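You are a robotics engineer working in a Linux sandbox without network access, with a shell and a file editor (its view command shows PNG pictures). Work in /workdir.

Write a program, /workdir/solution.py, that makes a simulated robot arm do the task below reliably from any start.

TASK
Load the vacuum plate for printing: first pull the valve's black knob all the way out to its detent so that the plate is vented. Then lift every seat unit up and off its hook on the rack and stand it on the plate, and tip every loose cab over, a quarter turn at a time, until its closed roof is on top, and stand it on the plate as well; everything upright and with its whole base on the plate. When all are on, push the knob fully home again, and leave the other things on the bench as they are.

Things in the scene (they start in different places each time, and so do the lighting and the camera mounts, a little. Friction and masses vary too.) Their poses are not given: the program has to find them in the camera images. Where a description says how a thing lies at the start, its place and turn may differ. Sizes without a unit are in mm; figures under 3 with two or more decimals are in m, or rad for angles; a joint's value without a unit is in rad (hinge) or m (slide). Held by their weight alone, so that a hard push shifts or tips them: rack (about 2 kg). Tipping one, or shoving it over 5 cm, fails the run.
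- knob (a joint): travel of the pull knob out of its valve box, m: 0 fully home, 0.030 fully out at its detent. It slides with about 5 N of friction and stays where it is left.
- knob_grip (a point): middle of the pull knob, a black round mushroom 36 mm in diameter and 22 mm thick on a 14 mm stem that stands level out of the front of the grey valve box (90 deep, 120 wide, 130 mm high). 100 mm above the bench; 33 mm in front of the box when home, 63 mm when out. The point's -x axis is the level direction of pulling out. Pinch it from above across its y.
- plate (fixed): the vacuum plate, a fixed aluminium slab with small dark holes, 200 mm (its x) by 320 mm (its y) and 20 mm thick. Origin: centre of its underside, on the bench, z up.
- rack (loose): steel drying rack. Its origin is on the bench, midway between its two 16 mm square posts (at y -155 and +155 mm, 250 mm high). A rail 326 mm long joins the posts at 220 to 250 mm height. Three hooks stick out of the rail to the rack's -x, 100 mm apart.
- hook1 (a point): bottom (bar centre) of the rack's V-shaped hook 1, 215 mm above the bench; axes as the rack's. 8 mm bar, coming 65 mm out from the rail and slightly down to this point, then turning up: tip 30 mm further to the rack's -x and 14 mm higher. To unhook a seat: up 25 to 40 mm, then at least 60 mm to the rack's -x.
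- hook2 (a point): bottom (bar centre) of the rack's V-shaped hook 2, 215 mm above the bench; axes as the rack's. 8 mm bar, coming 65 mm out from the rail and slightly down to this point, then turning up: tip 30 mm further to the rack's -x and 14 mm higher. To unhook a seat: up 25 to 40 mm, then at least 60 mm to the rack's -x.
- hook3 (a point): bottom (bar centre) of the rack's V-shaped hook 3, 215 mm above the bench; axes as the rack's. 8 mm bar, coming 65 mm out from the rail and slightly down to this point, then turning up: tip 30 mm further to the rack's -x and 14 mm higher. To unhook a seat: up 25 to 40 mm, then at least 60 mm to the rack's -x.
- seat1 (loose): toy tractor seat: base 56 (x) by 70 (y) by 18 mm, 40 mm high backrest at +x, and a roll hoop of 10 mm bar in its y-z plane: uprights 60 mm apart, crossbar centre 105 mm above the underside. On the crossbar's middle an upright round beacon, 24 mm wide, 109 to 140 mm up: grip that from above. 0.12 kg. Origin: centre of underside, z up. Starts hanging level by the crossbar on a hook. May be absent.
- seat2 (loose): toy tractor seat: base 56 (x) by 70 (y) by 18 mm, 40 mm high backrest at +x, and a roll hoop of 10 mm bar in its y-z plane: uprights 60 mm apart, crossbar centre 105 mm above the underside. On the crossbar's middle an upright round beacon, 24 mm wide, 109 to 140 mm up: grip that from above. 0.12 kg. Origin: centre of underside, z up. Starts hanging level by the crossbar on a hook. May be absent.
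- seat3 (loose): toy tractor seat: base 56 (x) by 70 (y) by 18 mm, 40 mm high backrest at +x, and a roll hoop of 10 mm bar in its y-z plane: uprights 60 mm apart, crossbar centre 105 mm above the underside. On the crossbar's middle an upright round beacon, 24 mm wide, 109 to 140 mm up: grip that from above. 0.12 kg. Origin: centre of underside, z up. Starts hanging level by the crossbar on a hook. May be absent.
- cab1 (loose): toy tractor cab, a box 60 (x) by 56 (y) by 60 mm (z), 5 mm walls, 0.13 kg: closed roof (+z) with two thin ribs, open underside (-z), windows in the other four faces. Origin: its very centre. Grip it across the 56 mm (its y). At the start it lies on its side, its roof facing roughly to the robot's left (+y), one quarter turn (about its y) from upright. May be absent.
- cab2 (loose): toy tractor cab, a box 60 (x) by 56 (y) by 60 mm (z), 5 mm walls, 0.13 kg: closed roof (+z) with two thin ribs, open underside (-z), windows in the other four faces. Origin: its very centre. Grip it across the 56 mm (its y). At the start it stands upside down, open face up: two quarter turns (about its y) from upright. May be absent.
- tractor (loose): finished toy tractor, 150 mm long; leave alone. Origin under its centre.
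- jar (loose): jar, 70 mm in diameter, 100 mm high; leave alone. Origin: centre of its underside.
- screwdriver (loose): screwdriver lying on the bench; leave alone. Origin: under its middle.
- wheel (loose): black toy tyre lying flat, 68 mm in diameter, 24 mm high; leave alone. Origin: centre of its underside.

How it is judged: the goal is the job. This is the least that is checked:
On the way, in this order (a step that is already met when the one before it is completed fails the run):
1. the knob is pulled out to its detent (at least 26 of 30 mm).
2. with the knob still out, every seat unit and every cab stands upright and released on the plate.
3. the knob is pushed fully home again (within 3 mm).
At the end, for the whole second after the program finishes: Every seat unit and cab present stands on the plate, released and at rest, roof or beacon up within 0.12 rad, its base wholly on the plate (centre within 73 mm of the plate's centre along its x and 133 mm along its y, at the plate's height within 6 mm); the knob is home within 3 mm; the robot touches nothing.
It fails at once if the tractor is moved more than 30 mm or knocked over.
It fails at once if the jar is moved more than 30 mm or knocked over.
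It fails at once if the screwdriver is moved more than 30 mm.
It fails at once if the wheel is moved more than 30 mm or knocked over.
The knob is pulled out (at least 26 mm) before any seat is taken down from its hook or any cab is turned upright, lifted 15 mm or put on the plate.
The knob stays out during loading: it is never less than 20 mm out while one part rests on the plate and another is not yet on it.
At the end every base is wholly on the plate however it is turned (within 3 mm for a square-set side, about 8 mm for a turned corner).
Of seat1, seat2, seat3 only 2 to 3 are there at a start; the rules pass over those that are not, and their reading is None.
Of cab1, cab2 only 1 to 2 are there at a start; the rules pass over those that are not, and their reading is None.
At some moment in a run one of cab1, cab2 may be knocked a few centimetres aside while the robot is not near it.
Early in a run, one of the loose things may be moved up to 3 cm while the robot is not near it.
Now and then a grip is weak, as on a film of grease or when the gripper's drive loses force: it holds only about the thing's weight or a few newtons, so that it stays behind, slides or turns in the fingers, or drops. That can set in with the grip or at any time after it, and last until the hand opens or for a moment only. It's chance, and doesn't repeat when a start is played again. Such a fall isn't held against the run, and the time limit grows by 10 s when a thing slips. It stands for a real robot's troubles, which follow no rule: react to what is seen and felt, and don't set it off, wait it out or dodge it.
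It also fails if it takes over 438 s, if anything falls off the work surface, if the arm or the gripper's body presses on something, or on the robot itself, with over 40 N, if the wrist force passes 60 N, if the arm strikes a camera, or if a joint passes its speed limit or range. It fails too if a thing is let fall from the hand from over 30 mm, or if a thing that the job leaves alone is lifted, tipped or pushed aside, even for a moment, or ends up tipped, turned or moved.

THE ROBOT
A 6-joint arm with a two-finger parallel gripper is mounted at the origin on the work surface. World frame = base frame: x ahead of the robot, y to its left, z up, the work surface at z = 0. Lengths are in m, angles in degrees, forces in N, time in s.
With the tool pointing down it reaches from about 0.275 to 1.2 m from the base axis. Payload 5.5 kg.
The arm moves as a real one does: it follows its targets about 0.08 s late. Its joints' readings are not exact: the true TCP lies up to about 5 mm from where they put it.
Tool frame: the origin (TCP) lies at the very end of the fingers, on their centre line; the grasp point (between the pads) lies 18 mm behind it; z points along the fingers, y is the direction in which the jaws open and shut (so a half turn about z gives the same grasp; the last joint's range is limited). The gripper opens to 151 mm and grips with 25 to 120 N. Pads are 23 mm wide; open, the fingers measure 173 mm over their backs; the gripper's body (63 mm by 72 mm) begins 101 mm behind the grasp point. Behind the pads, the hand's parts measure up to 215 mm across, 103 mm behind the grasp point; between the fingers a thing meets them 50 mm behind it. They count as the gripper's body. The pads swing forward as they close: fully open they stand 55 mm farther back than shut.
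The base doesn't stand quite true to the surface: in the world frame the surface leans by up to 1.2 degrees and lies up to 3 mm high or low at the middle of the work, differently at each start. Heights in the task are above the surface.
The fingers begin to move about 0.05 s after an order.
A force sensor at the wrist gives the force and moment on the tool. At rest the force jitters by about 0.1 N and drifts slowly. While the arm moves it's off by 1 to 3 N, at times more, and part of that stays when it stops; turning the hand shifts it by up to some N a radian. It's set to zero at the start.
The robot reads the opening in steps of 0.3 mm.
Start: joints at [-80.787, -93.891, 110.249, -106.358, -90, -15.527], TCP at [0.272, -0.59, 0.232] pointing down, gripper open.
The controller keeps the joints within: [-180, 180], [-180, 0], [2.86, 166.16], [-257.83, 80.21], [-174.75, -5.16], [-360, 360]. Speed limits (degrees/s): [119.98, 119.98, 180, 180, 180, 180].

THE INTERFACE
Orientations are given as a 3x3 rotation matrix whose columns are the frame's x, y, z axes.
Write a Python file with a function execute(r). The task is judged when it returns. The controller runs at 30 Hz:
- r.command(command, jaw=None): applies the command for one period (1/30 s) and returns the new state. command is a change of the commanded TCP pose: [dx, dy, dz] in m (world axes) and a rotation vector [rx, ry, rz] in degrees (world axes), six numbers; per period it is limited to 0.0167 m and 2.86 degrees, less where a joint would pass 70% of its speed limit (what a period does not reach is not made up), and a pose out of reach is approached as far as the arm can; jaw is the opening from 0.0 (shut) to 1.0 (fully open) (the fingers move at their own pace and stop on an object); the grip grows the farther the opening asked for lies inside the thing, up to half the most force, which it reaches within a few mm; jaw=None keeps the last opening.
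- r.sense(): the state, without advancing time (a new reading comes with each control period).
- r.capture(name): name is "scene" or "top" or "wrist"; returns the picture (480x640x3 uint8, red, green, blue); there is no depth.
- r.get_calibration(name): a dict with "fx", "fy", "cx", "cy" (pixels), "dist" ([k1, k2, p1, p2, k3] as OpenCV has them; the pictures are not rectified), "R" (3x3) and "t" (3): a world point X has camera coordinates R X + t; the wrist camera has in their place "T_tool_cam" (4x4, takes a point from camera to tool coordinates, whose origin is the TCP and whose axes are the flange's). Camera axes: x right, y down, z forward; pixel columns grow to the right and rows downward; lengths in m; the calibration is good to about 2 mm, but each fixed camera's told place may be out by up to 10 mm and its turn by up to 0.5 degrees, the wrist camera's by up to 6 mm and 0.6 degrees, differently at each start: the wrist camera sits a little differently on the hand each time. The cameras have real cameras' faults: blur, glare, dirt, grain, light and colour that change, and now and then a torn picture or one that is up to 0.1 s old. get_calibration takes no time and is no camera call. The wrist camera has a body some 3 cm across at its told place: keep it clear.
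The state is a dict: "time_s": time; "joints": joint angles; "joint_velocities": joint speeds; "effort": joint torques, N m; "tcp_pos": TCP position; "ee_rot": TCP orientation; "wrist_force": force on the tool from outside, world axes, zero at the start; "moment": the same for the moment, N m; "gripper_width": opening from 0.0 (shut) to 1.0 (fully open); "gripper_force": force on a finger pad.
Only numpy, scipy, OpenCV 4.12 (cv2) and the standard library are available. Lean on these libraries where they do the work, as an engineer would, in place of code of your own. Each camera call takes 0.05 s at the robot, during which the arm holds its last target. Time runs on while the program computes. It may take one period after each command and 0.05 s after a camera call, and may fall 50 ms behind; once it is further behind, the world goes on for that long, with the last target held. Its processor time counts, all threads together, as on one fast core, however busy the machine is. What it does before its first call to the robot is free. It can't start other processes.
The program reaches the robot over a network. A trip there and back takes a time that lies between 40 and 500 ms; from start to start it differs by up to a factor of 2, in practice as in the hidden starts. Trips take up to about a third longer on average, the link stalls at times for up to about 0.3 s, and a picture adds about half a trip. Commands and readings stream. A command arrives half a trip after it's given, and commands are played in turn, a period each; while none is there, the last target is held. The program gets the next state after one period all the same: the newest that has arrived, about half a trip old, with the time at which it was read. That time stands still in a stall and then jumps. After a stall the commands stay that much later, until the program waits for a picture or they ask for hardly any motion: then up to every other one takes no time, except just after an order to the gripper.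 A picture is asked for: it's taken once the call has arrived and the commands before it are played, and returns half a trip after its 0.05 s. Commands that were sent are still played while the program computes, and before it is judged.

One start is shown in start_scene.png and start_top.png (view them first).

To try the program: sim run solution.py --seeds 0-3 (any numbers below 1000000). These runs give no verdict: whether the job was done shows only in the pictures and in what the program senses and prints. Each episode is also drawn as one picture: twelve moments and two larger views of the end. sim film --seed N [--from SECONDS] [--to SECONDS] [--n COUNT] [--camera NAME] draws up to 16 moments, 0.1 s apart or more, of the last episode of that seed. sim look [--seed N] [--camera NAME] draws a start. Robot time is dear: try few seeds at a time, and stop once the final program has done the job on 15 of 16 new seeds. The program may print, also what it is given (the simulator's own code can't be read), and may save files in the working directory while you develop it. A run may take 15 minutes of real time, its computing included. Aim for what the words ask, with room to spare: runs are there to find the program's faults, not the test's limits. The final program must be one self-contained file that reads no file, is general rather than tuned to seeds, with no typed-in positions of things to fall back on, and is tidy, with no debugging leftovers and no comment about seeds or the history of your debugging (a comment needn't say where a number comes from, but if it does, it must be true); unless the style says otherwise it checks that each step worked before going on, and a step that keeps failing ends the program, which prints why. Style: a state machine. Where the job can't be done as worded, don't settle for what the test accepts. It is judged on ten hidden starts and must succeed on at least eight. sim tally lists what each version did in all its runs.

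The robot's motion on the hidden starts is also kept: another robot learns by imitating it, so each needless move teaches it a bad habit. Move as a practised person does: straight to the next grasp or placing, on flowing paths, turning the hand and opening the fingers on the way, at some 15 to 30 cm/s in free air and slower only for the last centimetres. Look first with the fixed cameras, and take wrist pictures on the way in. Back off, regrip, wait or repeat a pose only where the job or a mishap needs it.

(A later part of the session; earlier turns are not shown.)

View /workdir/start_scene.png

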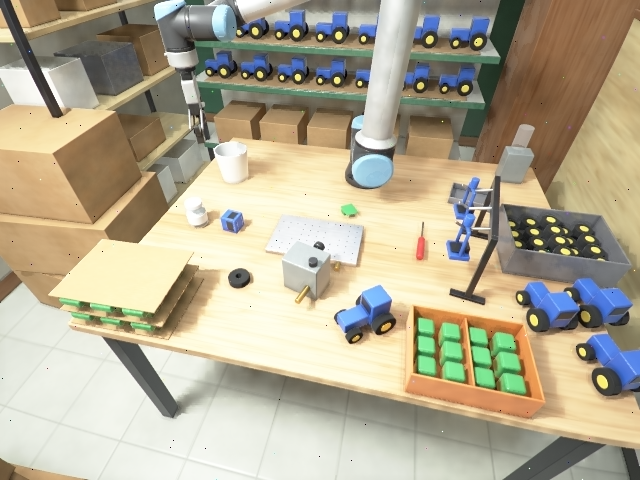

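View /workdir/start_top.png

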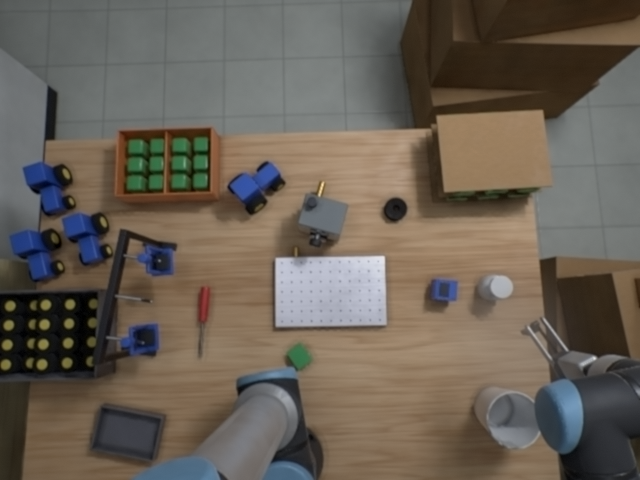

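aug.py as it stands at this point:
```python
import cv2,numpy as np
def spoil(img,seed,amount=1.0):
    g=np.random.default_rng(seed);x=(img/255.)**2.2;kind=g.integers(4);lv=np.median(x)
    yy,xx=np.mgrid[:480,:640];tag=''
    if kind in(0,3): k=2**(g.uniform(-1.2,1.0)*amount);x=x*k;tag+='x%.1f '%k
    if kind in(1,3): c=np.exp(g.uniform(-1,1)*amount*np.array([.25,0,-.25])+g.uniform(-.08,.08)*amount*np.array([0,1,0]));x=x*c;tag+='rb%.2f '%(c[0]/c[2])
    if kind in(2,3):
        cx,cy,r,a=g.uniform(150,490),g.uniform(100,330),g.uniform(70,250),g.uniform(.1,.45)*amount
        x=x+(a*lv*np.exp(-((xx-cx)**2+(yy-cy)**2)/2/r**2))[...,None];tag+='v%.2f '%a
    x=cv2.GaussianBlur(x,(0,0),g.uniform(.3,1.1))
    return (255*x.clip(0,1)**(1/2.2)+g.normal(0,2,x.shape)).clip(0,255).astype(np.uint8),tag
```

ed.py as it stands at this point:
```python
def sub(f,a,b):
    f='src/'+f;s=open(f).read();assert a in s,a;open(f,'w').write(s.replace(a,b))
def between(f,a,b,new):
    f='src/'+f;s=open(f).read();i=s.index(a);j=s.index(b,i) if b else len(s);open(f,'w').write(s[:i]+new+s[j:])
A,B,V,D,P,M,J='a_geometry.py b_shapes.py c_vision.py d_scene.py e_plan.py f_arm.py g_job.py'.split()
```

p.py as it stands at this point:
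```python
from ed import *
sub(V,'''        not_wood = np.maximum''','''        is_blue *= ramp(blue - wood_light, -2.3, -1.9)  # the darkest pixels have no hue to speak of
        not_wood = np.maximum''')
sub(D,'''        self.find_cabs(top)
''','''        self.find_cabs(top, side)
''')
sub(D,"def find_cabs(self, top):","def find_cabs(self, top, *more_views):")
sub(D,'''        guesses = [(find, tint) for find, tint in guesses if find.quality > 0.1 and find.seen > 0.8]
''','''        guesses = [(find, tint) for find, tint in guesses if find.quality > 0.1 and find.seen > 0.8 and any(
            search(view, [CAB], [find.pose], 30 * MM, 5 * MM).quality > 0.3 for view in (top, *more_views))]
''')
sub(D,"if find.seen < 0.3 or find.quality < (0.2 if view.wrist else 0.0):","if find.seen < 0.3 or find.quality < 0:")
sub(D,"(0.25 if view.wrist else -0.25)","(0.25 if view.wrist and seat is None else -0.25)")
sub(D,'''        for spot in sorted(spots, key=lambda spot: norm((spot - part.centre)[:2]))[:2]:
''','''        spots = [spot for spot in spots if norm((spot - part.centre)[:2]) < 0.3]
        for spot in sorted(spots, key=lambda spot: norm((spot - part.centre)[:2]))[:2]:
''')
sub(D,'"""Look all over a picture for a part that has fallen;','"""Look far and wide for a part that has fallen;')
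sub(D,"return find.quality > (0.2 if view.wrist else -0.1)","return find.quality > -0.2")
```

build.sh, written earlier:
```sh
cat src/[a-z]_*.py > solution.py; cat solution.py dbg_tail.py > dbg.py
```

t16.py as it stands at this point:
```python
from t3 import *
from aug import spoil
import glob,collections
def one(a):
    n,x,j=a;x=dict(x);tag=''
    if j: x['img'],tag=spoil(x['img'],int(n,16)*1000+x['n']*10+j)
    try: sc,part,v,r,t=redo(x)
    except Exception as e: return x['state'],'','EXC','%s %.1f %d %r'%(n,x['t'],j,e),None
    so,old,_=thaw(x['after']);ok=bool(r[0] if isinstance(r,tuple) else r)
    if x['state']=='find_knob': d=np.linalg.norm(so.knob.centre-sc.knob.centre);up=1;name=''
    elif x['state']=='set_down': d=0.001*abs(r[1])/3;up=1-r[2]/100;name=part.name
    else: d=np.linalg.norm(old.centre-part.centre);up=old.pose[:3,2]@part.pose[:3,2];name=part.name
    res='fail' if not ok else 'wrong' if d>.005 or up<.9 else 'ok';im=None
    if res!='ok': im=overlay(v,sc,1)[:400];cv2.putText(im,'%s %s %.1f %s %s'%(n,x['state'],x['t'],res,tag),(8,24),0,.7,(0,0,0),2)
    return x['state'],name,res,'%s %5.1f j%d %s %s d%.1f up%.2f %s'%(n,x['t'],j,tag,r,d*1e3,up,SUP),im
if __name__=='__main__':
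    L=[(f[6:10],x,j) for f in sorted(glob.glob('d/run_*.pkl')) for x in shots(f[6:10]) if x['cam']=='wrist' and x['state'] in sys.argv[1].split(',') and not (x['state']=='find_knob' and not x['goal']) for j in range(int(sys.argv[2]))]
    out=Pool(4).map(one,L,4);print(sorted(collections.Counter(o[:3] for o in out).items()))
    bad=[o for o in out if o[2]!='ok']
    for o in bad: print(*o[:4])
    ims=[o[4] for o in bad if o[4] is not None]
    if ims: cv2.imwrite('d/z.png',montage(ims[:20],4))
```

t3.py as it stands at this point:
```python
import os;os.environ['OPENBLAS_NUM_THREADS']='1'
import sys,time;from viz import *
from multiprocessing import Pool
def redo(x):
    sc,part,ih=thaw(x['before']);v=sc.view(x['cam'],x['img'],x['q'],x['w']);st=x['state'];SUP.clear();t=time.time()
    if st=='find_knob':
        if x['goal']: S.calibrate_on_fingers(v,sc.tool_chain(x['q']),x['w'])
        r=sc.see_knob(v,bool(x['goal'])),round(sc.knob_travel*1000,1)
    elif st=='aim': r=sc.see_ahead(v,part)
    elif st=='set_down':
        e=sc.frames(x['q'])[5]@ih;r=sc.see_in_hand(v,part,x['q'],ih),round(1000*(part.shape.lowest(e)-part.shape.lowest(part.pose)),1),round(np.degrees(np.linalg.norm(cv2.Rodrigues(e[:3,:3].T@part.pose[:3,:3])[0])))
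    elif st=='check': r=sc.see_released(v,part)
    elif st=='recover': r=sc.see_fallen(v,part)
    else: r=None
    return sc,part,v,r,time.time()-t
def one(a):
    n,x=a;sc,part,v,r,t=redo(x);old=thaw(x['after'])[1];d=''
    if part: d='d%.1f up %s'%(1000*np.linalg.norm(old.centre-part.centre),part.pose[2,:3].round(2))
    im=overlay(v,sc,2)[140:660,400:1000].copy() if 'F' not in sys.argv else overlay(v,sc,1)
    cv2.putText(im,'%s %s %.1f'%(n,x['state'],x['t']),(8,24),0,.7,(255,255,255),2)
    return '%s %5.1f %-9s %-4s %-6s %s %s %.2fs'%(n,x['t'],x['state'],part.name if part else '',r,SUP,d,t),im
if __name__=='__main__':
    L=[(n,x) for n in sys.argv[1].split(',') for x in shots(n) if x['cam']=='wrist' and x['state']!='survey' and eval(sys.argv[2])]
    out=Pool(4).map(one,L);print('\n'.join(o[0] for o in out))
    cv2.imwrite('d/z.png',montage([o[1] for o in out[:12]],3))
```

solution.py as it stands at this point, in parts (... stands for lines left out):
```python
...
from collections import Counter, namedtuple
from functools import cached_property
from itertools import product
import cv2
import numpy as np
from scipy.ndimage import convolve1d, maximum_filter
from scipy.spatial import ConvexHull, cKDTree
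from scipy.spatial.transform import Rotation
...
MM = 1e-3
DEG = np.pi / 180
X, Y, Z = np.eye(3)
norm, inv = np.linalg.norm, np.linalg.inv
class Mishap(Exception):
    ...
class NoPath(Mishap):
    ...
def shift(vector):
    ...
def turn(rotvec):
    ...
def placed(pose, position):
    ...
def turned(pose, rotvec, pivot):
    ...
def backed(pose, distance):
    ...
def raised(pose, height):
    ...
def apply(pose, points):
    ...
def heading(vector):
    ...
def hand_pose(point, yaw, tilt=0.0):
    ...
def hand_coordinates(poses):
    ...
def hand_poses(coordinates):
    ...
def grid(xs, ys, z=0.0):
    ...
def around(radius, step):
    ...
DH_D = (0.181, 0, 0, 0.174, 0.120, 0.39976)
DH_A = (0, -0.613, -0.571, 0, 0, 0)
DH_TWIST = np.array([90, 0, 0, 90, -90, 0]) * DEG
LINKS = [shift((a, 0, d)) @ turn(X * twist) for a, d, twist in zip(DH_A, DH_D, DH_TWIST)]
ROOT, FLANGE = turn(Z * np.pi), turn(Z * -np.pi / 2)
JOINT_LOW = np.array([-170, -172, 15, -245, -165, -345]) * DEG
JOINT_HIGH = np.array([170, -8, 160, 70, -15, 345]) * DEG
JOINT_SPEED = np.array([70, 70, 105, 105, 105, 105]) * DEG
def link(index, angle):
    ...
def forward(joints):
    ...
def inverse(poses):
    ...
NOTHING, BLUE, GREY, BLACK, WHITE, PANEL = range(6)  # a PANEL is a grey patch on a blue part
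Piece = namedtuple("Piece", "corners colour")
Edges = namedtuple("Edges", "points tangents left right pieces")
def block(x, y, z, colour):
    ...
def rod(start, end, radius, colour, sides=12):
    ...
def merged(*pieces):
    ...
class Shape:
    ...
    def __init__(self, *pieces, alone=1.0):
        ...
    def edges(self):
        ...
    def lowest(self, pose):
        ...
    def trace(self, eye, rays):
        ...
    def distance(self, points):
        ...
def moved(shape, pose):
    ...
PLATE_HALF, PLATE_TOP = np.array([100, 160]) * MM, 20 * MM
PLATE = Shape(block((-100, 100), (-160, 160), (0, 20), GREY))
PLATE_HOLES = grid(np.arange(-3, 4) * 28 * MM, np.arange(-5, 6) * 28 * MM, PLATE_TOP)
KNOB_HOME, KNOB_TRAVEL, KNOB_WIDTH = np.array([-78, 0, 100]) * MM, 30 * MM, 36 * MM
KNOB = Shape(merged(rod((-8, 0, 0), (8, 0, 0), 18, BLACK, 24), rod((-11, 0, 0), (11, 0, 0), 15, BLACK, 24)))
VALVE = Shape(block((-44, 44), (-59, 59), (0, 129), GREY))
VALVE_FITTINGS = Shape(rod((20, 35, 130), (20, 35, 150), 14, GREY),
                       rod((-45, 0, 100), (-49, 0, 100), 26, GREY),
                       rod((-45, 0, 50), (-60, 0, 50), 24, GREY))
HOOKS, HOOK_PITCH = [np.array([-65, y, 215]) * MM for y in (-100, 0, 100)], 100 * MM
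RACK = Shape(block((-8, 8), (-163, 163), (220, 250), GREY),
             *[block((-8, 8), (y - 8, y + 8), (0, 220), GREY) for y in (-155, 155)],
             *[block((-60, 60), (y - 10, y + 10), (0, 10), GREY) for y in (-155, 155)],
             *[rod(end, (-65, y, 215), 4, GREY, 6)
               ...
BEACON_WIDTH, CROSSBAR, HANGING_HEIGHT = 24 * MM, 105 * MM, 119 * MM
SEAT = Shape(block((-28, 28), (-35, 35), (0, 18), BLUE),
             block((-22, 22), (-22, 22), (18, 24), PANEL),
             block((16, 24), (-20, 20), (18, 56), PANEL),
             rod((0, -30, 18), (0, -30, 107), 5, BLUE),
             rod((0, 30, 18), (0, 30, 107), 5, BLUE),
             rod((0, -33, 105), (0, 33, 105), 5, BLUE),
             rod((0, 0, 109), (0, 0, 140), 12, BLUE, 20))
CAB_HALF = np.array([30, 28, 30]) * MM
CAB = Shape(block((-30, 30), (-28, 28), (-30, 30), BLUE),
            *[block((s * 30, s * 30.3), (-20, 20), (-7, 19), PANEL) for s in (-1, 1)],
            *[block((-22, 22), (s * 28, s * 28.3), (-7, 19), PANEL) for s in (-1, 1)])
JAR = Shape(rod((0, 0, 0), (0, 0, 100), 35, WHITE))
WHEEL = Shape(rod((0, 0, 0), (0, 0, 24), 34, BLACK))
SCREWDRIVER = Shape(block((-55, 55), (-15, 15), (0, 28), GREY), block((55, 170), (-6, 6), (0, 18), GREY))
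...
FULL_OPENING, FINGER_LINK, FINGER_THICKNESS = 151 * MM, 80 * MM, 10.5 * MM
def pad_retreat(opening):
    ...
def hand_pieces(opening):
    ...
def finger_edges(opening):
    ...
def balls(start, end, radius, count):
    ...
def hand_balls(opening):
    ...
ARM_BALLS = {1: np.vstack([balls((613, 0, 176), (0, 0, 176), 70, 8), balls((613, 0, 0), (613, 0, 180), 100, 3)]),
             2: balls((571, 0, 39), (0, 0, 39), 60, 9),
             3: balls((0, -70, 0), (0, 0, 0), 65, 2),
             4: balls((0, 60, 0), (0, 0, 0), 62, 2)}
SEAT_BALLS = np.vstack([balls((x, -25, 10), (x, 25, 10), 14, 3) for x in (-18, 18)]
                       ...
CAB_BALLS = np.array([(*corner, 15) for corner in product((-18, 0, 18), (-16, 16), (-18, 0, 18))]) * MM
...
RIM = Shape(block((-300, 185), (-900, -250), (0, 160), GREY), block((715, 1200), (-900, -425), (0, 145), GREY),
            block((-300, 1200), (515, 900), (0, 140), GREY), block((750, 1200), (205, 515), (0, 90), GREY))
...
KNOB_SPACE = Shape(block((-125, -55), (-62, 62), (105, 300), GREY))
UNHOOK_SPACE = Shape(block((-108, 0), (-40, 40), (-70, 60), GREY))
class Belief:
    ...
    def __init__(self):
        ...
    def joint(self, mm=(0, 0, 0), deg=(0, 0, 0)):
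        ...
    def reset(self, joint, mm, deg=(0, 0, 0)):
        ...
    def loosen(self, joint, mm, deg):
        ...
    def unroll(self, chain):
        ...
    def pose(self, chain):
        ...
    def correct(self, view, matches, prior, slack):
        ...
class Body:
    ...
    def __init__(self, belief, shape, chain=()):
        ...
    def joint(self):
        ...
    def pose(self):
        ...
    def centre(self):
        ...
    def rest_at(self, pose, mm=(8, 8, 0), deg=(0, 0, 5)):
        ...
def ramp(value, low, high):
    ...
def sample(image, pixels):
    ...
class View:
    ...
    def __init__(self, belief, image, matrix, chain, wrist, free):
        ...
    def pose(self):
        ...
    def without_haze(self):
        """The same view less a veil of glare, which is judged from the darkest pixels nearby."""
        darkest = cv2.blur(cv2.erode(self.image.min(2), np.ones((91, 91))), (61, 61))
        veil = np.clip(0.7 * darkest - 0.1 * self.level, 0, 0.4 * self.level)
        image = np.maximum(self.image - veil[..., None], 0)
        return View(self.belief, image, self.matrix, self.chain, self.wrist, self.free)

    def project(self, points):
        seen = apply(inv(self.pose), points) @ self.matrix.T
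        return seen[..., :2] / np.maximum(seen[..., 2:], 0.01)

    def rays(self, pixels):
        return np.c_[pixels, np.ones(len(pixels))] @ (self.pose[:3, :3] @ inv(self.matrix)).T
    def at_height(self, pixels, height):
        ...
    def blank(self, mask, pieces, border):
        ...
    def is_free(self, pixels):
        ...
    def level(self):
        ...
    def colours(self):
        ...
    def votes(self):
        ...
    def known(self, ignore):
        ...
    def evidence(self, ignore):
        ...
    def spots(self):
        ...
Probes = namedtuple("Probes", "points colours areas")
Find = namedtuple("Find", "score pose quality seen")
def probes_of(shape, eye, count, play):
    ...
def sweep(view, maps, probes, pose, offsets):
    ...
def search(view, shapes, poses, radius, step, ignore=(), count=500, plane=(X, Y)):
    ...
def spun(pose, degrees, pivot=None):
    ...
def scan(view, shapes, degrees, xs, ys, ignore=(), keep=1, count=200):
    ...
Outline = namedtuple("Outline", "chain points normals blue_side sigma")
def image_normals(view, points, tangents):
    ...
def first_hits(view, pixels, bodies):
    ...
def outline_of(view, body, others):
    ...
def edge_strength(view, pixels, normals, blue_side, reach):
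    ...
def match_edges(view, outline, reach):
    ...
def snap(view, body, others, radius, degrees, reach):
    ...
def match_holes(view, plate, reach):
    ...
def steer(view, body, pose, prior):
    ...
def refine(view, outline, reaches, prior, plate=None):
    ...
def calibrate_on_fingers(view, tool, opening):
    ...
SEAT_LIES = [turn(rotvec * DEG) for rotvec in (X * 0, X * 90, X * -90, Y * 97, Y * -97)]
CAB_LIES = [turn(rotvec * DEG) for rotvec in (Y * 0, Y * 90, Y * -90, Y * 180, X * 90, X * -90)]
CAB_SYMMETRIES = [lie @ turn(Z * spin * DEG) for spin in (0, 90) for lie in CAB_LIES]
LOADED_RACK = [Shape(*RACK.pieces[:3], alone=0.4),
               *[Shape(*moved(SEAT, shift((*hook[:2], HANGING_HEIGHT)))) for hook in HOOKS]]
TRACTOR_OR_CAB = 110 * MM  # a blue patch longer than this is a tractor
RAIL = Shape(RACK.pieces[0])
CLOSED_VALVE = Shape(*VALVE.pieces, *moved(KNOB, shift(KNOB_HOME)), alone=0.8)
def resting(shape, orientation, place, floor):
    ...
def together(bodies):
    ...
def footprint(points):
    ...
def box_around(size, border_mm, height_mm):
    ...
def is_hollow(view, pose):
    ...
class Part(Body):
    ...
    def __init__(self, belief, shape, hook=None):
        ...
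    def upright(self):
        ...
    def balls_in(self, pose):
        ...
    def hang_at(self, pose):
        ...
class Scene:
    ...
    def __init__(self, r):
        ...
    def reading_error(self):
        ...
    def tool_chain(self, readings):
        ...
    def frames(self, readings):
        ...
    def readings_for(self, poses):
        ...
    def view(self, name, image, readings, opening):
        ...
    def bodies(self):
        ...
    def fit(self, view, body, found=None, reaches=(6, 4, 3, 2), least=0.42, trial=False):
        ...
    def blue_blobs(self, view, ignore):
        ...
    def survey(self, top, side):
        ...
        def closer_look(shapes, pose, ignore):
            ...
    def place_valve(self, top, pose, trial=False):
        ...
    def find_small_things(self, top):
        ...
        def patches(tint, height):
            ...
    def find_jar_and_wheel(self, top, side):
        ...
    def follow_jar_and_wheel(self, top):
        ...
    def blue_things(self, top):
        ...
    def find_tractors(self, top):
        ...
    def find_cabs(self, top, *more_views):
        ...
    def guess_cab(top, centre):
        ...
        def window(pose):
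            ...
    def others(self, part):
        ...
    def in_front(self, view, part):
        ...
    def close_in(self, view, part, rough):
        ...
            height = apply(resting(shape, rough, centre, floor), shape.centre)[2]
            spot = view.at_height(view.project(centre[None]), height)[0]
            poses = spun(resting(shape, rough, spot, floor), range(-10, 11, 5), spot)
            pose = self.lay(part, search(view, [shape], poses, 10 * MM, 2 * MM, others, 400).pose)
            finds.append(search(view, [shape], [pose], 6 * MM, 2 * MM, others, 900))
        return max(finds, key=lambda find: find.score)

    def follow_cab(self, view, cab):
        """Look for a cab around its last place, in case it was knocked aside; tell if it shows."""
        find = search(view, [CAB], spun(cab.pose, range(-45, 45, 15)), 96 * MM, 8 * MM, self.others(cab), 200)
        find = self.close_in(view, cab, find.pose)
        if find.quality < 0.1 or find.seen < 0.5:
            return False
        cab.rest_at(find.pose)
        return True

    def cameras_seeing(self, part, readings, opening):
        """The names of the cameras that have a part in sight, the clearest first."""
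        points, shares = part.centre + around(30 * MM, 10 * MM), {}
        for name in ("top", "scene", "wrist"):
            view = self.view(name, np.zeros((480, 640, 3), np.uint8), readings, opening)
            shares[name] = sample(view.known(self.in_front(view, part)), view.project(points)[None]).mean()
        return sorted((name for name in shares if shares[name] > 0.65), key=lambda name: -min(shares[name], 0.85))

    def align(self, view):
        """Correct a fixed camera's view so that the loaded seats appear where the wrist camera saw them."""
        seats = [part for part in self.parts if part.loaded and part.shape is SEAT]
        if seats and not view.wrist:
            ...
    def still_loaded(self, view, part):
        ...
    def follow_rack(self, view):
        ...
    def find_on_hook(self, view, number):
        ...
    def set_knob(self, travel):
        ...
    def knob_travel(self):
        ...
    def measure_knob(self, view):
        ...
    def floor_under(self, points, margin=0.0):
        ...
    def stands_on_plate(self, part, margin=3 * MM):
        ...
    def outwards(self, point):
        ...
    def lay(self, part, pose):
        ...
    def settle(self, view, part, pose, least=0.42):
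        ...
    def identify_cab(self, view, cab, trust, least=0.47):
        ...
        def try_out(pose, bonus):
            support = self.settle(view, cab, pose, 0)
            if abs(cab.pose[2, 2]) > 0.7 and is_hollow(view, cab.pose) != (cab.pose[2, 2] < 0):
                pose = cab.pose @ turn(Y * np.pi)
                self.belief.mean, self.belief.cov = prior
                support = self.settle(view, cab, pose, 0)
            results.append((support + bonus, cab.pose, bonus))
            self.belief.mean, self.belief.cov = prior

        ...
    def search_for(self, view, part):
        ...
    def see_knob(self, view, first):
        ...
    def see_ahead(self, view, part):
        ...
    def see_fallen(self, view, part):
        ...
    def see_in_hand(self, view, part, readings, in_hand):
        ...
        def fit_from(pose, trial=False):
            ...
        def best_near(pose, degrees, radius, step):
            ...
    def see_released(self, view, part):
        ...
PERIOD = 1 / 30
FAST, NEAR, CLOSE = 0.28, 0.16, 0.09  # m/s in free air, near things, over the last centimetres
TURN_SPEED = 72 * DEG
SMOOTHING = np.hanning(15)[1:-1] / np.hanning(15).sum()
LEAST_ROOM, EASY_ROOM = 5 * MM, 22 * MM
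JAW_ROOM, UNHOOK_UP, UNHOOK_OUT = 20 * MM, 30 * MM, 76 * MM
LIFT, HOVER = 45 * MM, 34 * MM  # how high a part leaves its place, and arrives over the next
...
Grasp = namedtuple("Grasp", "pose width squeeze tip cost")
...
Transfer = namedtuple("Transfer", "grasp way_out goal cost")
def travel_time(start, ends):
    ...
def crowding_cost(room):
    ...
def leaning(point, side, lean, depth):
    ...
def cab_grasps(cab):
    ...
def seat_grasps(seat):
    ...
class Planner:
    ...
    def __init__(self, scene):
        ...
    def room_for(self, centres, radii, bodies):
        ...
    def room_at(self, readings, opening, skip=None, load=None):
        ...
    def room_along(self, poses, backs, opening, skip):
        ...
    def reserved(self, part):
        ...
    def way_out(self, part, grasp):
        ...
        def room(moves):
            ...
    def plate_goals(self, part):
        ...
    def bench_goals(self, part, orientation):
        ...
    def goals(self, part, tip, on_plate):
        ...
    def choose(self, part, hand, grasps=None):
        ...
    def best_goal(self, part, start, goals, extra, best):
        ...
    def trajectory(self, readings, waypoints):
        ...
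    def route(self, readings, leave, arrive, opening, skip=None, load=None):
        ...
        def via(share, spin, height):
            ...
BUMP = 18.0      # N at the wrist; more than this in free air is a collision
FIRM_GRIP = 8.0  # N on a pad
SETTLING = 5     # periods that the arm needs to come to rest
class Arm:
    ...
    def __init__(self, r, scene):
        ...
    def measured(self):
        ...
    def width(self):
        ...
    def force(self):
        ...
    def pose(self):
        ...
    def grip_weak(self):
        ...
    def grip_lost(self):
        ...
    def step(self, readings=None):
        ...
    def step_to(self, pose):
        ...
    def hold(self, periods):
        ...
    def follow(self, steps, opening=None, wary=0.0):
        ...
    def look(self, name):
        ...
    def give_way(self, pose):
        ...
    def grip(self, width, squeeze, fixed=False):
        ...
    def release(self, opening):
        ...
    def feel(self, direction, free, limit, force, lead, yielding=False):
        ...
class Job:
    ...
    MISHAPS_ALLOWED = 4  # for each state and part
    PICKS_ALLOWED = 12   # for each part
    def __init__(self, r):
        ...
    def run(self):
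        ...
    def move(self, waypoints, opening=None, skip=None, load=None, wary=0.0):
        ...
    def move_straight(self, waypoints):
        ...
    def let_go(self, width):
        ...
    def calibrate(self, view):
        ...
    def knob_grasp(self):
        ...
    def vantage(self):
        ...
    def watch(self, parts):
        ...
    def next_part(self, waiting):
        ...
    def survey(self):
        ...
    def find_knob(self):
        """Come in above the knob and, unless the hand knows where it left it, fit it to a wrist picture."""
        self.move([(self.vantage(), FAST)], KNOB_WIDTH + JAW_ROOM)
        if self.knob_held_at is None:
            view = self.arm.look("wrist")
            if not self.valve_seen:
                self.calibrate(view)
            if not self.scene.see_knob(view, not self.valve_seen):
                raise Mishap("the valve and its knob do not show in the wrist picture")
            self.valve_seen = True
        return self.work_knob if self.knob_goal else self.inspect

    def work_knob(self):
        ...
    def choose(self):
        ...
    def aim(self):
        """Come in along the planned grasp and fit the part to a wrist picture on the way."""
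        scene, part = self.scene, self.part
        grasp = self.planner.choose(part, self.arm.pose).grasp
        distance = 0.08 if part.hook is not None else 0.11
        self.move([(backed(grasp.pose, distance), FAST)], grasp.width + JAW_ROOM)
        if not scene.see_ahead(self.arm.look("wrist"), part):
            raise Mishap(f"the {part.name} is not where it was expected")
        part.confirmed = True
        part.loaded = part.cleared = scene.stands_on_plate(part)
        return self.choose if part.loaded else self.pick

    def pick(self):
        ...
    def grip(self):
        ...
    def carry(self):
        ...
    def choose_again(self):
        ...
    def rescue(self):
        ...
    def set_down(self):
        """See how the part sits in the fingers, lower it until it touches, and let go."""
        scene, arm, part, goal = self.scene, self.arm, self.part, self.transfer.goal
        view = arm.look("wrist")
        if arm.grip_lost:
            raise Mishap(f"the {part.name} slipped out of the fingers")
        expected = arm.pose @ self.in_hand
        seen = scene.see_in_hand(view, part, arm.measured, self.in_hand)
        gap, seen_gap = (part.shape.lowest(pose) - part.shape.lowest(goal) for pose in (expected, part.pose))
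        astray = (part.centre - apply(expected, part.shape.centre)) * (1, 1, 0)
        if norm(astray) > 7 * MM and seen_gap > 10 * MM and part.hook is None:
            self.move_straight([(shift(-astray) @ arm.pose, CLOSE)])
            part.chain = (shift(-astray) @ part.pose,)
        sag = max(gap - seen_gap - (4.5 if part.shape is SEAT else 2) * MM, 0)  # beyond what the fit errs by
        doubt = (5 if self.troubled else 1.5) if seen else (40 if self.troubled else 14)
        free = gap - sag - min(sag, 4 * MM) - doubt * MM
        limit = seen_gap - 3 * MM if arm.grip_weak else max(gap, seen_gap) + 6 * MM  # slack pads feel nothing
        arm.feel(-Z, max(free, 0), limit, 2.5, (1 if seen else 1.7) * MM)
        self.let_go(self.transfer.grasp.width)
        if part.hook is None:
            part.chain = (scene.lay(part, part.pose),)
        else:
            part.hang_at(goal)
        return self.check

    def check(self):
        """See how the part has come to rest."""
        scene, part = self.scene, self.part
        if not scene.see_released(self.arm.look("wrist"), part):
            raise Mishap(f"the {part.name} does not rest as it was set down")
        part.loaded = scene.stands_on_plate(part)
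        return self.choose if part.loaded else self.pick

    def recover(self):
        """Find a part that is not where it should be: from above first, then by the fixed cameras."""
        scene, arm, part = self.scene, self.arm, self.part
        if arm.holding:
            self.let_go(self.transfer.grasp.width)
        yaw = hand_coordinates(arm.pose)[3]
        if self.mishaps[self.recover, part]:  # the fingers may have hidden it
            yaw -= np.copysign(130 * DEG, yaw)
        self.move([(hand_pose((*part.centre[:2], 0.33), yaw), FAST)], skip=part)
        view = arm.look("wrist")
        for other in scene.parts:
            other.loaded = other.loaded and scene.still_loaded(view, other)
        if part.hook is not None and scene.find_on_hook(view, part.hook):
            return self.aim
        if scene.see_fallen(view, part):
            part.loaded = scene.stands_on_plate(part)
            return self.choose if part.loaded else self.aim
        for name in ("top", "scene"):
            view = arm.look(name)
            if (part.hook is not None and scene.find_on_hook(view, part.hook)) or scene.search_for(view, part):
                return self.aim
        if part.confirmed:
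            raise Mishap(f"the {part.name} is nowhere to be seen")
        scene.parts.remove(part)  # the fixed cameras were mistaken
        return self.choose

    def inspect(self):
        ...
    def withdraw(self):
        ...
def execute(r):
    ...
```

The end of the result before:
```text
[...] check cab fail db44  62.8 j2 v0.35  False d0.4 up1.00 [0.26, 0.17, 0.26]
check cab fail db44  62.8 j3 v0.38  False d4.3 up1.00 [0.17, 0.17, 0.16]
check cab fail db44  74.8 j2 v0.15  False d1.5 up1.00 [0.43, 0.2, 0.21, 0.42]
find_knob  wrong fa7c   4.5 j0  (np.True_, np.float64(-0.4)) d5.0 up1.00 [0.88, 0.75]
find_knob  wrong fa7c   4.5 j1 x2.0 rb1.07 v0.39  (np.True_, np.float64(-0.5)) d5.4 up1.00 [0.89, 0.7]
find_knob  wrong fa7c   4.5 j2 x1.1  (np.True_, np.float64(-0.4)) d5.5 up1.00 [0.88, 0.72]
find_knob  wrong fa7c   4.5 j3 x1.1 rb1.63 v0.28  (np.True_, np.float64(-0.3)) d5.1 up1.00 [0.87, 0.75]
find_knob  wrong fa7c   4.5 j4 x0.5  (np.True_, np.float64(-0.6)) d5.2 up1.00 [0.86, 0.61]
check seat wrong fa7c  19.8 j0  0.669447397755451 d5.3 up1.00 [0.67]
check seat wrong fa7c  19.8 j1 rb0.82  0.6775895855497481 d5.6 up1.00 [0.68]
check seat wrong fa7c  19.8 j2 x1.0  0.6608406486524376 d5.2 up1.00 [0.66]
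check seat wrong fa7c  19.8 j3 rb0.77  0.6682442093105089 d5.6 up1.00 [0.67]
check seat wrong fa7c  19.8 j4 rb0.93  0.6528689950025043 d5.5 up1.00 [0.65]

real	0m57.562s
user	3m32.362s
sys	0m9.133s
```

```bash
cd /workdir && cat > t17.py <<'E'
from t3 import *
from aug import spoil
o=[]
for n,t,j in eval(sys.argv[1]):
    x=dict([x for x in shots(n) if abs(x['t']-t)<.06][0])
    if j: x['img'],tag=spoil(x['img'],int(n,16)*1000+x['n']*10+j)
    sc,part,v,r,_=redo(x);im=overlay(v,sc,2)[100:700,350:1000].copy();cv2.putText(im,'%s %s %.1f %s'%(n,x['state'],t,r),(8,24),0,.7,(0,0,0),2);c=v.colours;print(n,t,j,r,SUP,part.pose[2,:3].round(2))
    o+=[im,cv2.resize((np.dstack([c[S.BLUE],c[S.GREY]*.6,c[S.BLACK]])*255).astype(np.uint8),None,fx=2,fy=2)[100:700,350:1000]]
cv2.imwrite('d/z.png',montage(o,4))
E
timeout 100 python3 t17.py "[('0fb4',37.6,0),('04a5',41.6,4),('6bf1',12.6,0),('db44',44.5,2),('db44',62.8,2),('388e',18.9,4)]"
```

View /workdir/d/z.png

```text
0fb4 37.6 0 True [0.54, 0.4, 0.52] [-1.  0.  0.]
04a5 41.6 4 True [0.95, 0.67, 0.74, 0.52, 0.68] [-0.  0.  1.]
6bf1 12.6 0 0.7584833555427062 [0.76] [-0.01 -0.01  1.  ]
db44 44.5 2 True [0.37, 0.48, 0.48] [1. 0. 0.]
db44 62.8 2 False [0.26, 0.17, 0.26] [ 0. -0.  1.]
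388e 18.9 4 False [] [0. 0. 1.]
```

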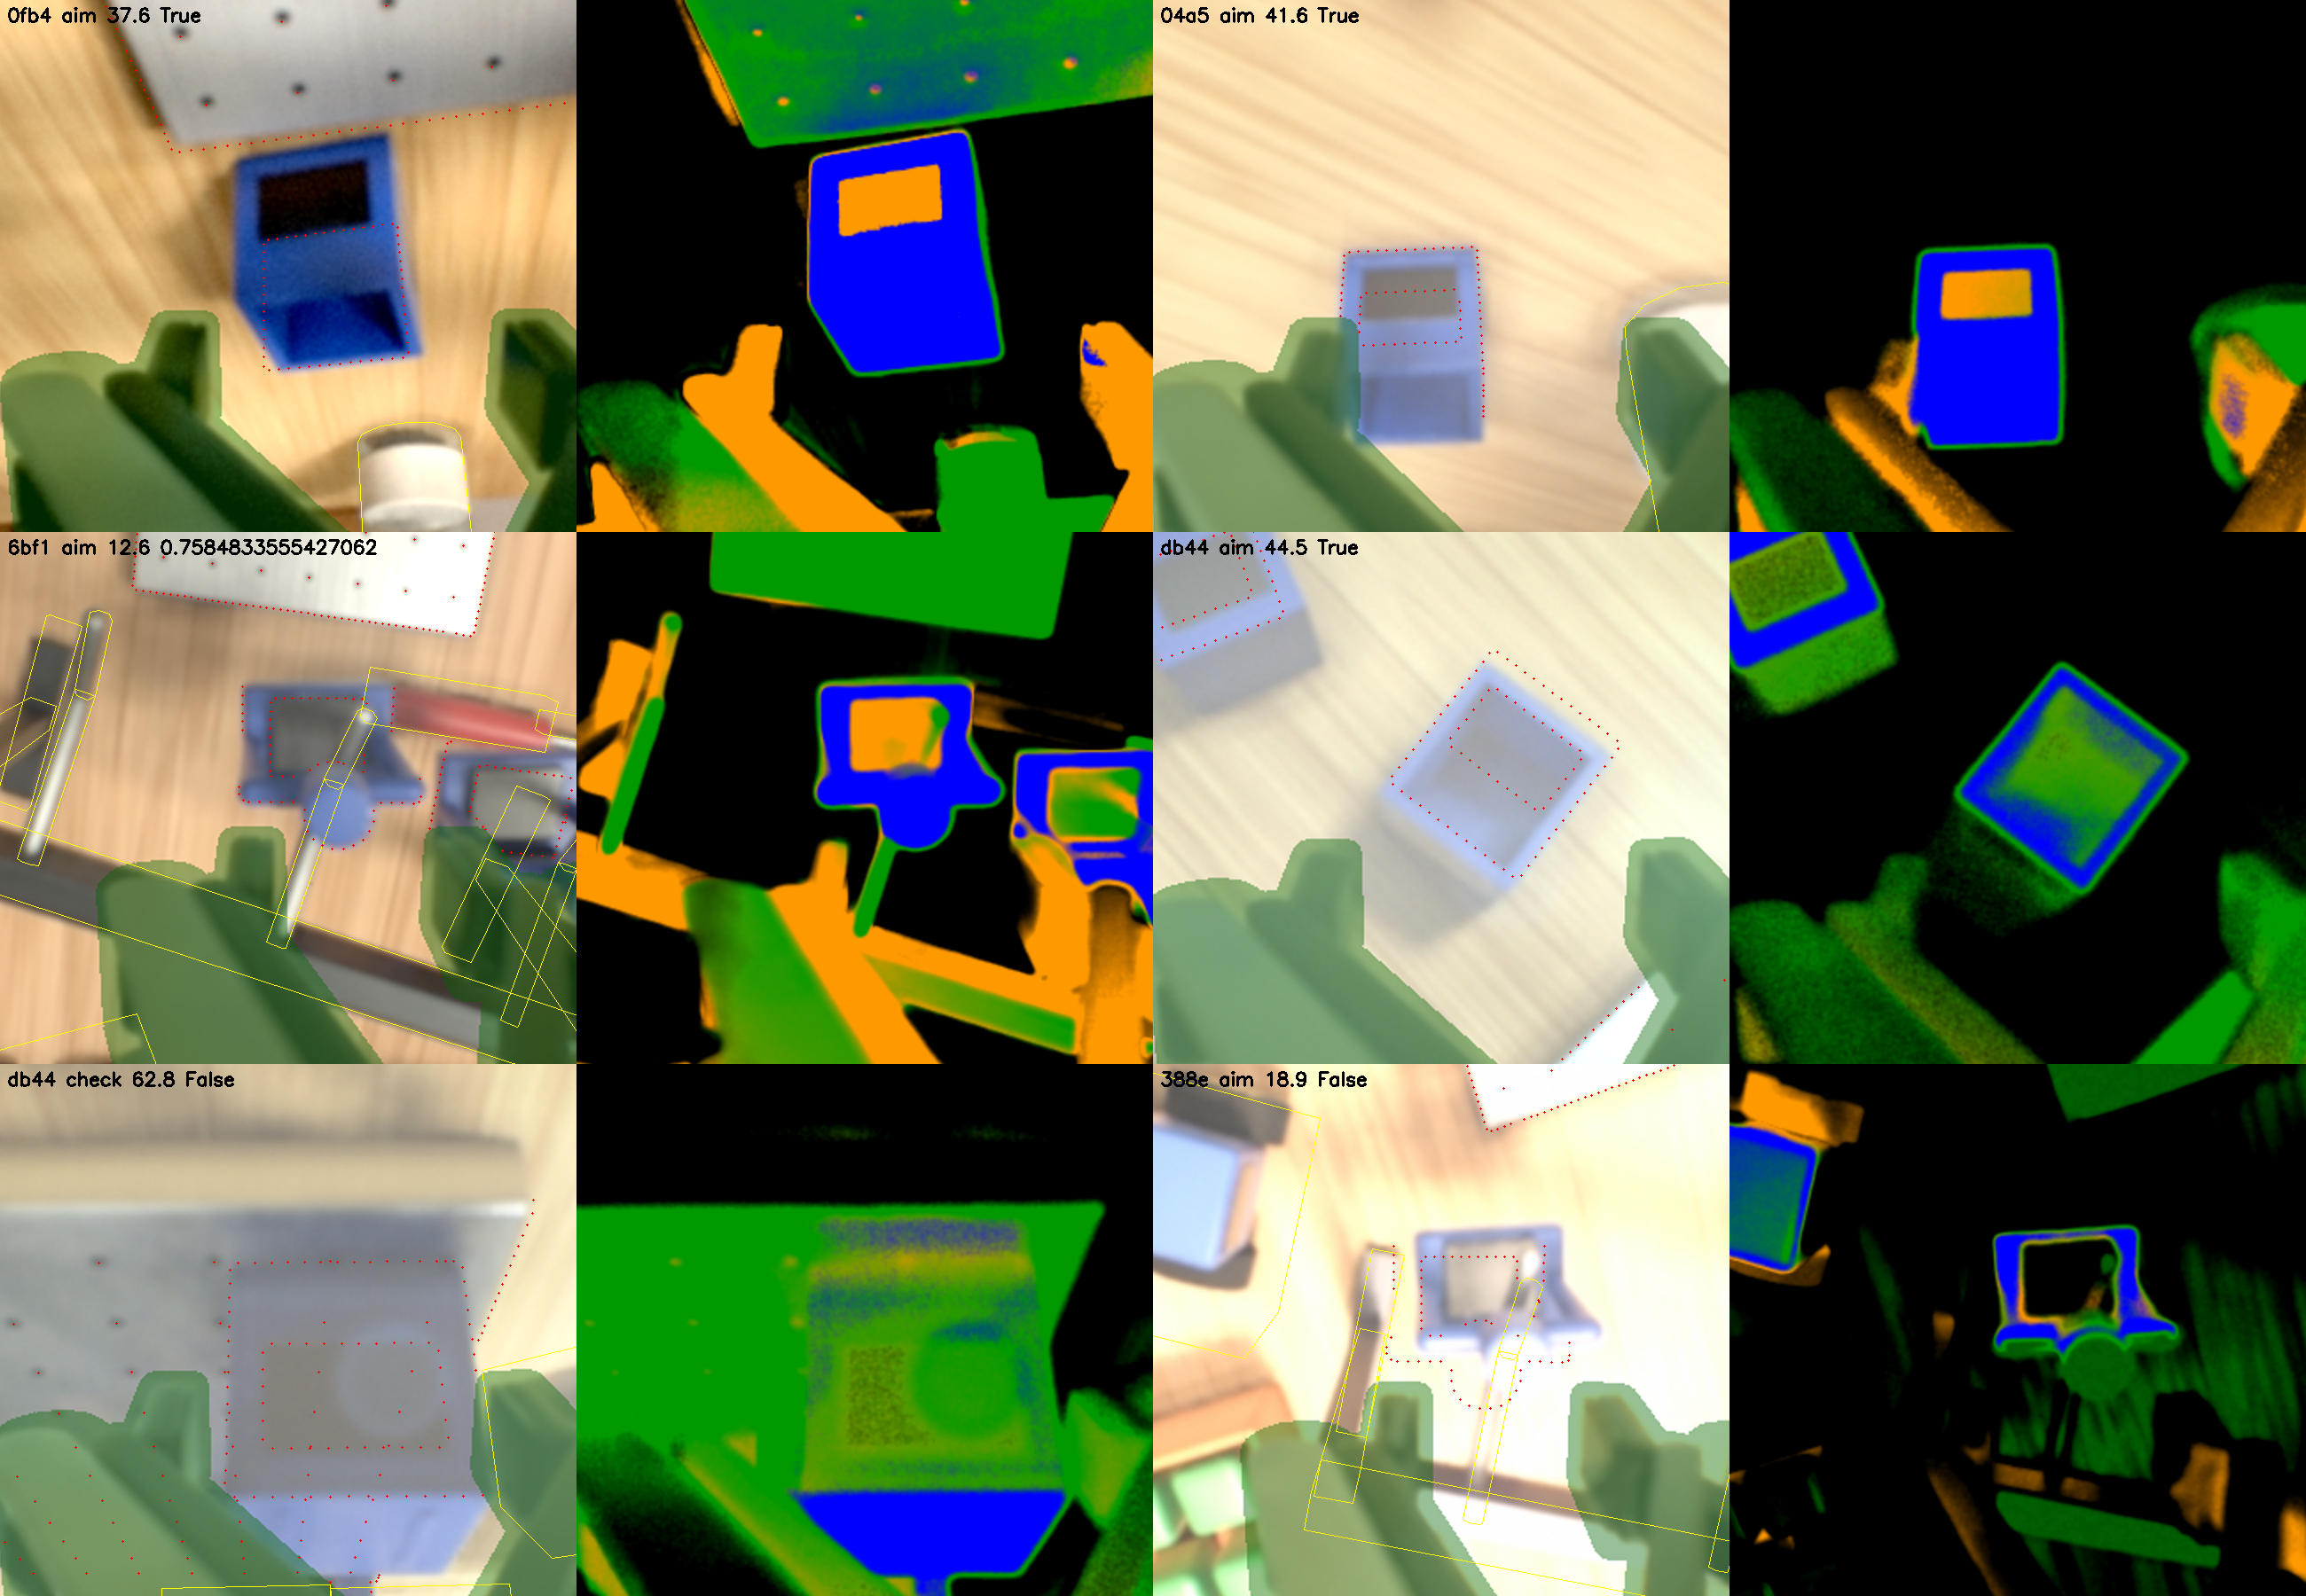

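```bash
cd /workdir && cat > p.py <<'E'
from ed import *
between(D,"    def follow_cab(","    def cameras_seeing(",'''    def follow_cab(self, view, cab):
        """Look for a cab around its last place, in case it was knocked aside; tell if it shows."""
        finds = []
        for lie in CAB_LIES[:4 if view.wrist else 1]:  # its windows may not be where they are thought to be
            poses = spun(cab.pose @ lie, range(-45, 45, 15))
            find = self.close_in(view, cab, search(view, [CAB], poses, 96 * MM, 8 * MM, self.others(cab), 200).pose)
            finds.append(find._replace(pose=find.pose @ lie.T))
            if find.quality > 0.7:
                break
        find = max(finds, key=lambda find: find.score)
        if find.quality < 0.1 or find.seen < 0.5:
            return False
        cab.rest_at(find.pose)
        return True

''')
sub(D,'''                pose = cab.pose @ turn(Y * np.pi)
''','''                results.append((support + bonus - 0.17, cab.pose, bonus - 0.17))
                pose = cab.pose @ turn(Y * np.pi)
''')
sub(V,'''    def project(self''','''    def shows(self, see, *args):
        """Whether a way of seeing succeeds on this view or, failing that, on it without its haze."""
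        return see(self, *args) or see(self.without_haze, *args)

    def project(self''')
sub(J,"if not scene.see_knob(view, not self.valve_seen)","if not view.shows(scene.see_knob, not self.valve_seen)") if 0 else None
sub(J,"self.scene.see_knob(view, not self.valve_seen)","view.shows(self.scene.see_knob, not self.valve_seen)")
sub(J,'scene.see_ahead(self.arm.look("wrist"), part)','self.arm.look("wrist").shows(scene.see_ahead, part)')
sub(J,'scene.see_released(self.arm.look("wrist"), part)','self.arm.look("wrist").shows(scene.see_released, part)')
sub(J,'scene.see_in_hand(view, part, arm.measured, self.in_hand)','view.shows(scene.see_in_hand, part, arm.measured, self.in_hand)')
sub(J,'if scene.see_fallen(view, part):','if view.shows(scene.see_fallen, part):')
E
python3 p.py; sh build.sh
sed -i 's/sc.see_knob(v,/v.shows(sc.see_knob,/;s/sc.see_ahead(v,/v.shows(sc.see_ahead,/;s/sc.see_in_hand(v,/v.shows(sc.see_in_hand,/;s/sc.see_released(v,/v.shows(sc.see_released,/;s/sc.see_fallen(v,/v.shows(sc.see_fallen,/' t3.py
time timeout 3000 python3 t16.py aim,check,set_down 7 | grep -v "seat wrong 388e\|seat wrong 6bf1  12.6\|0fb4  55.7\|wrong fa7c  19.8" | cut -c1-400
```

```text
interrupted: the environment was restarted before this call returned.
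```

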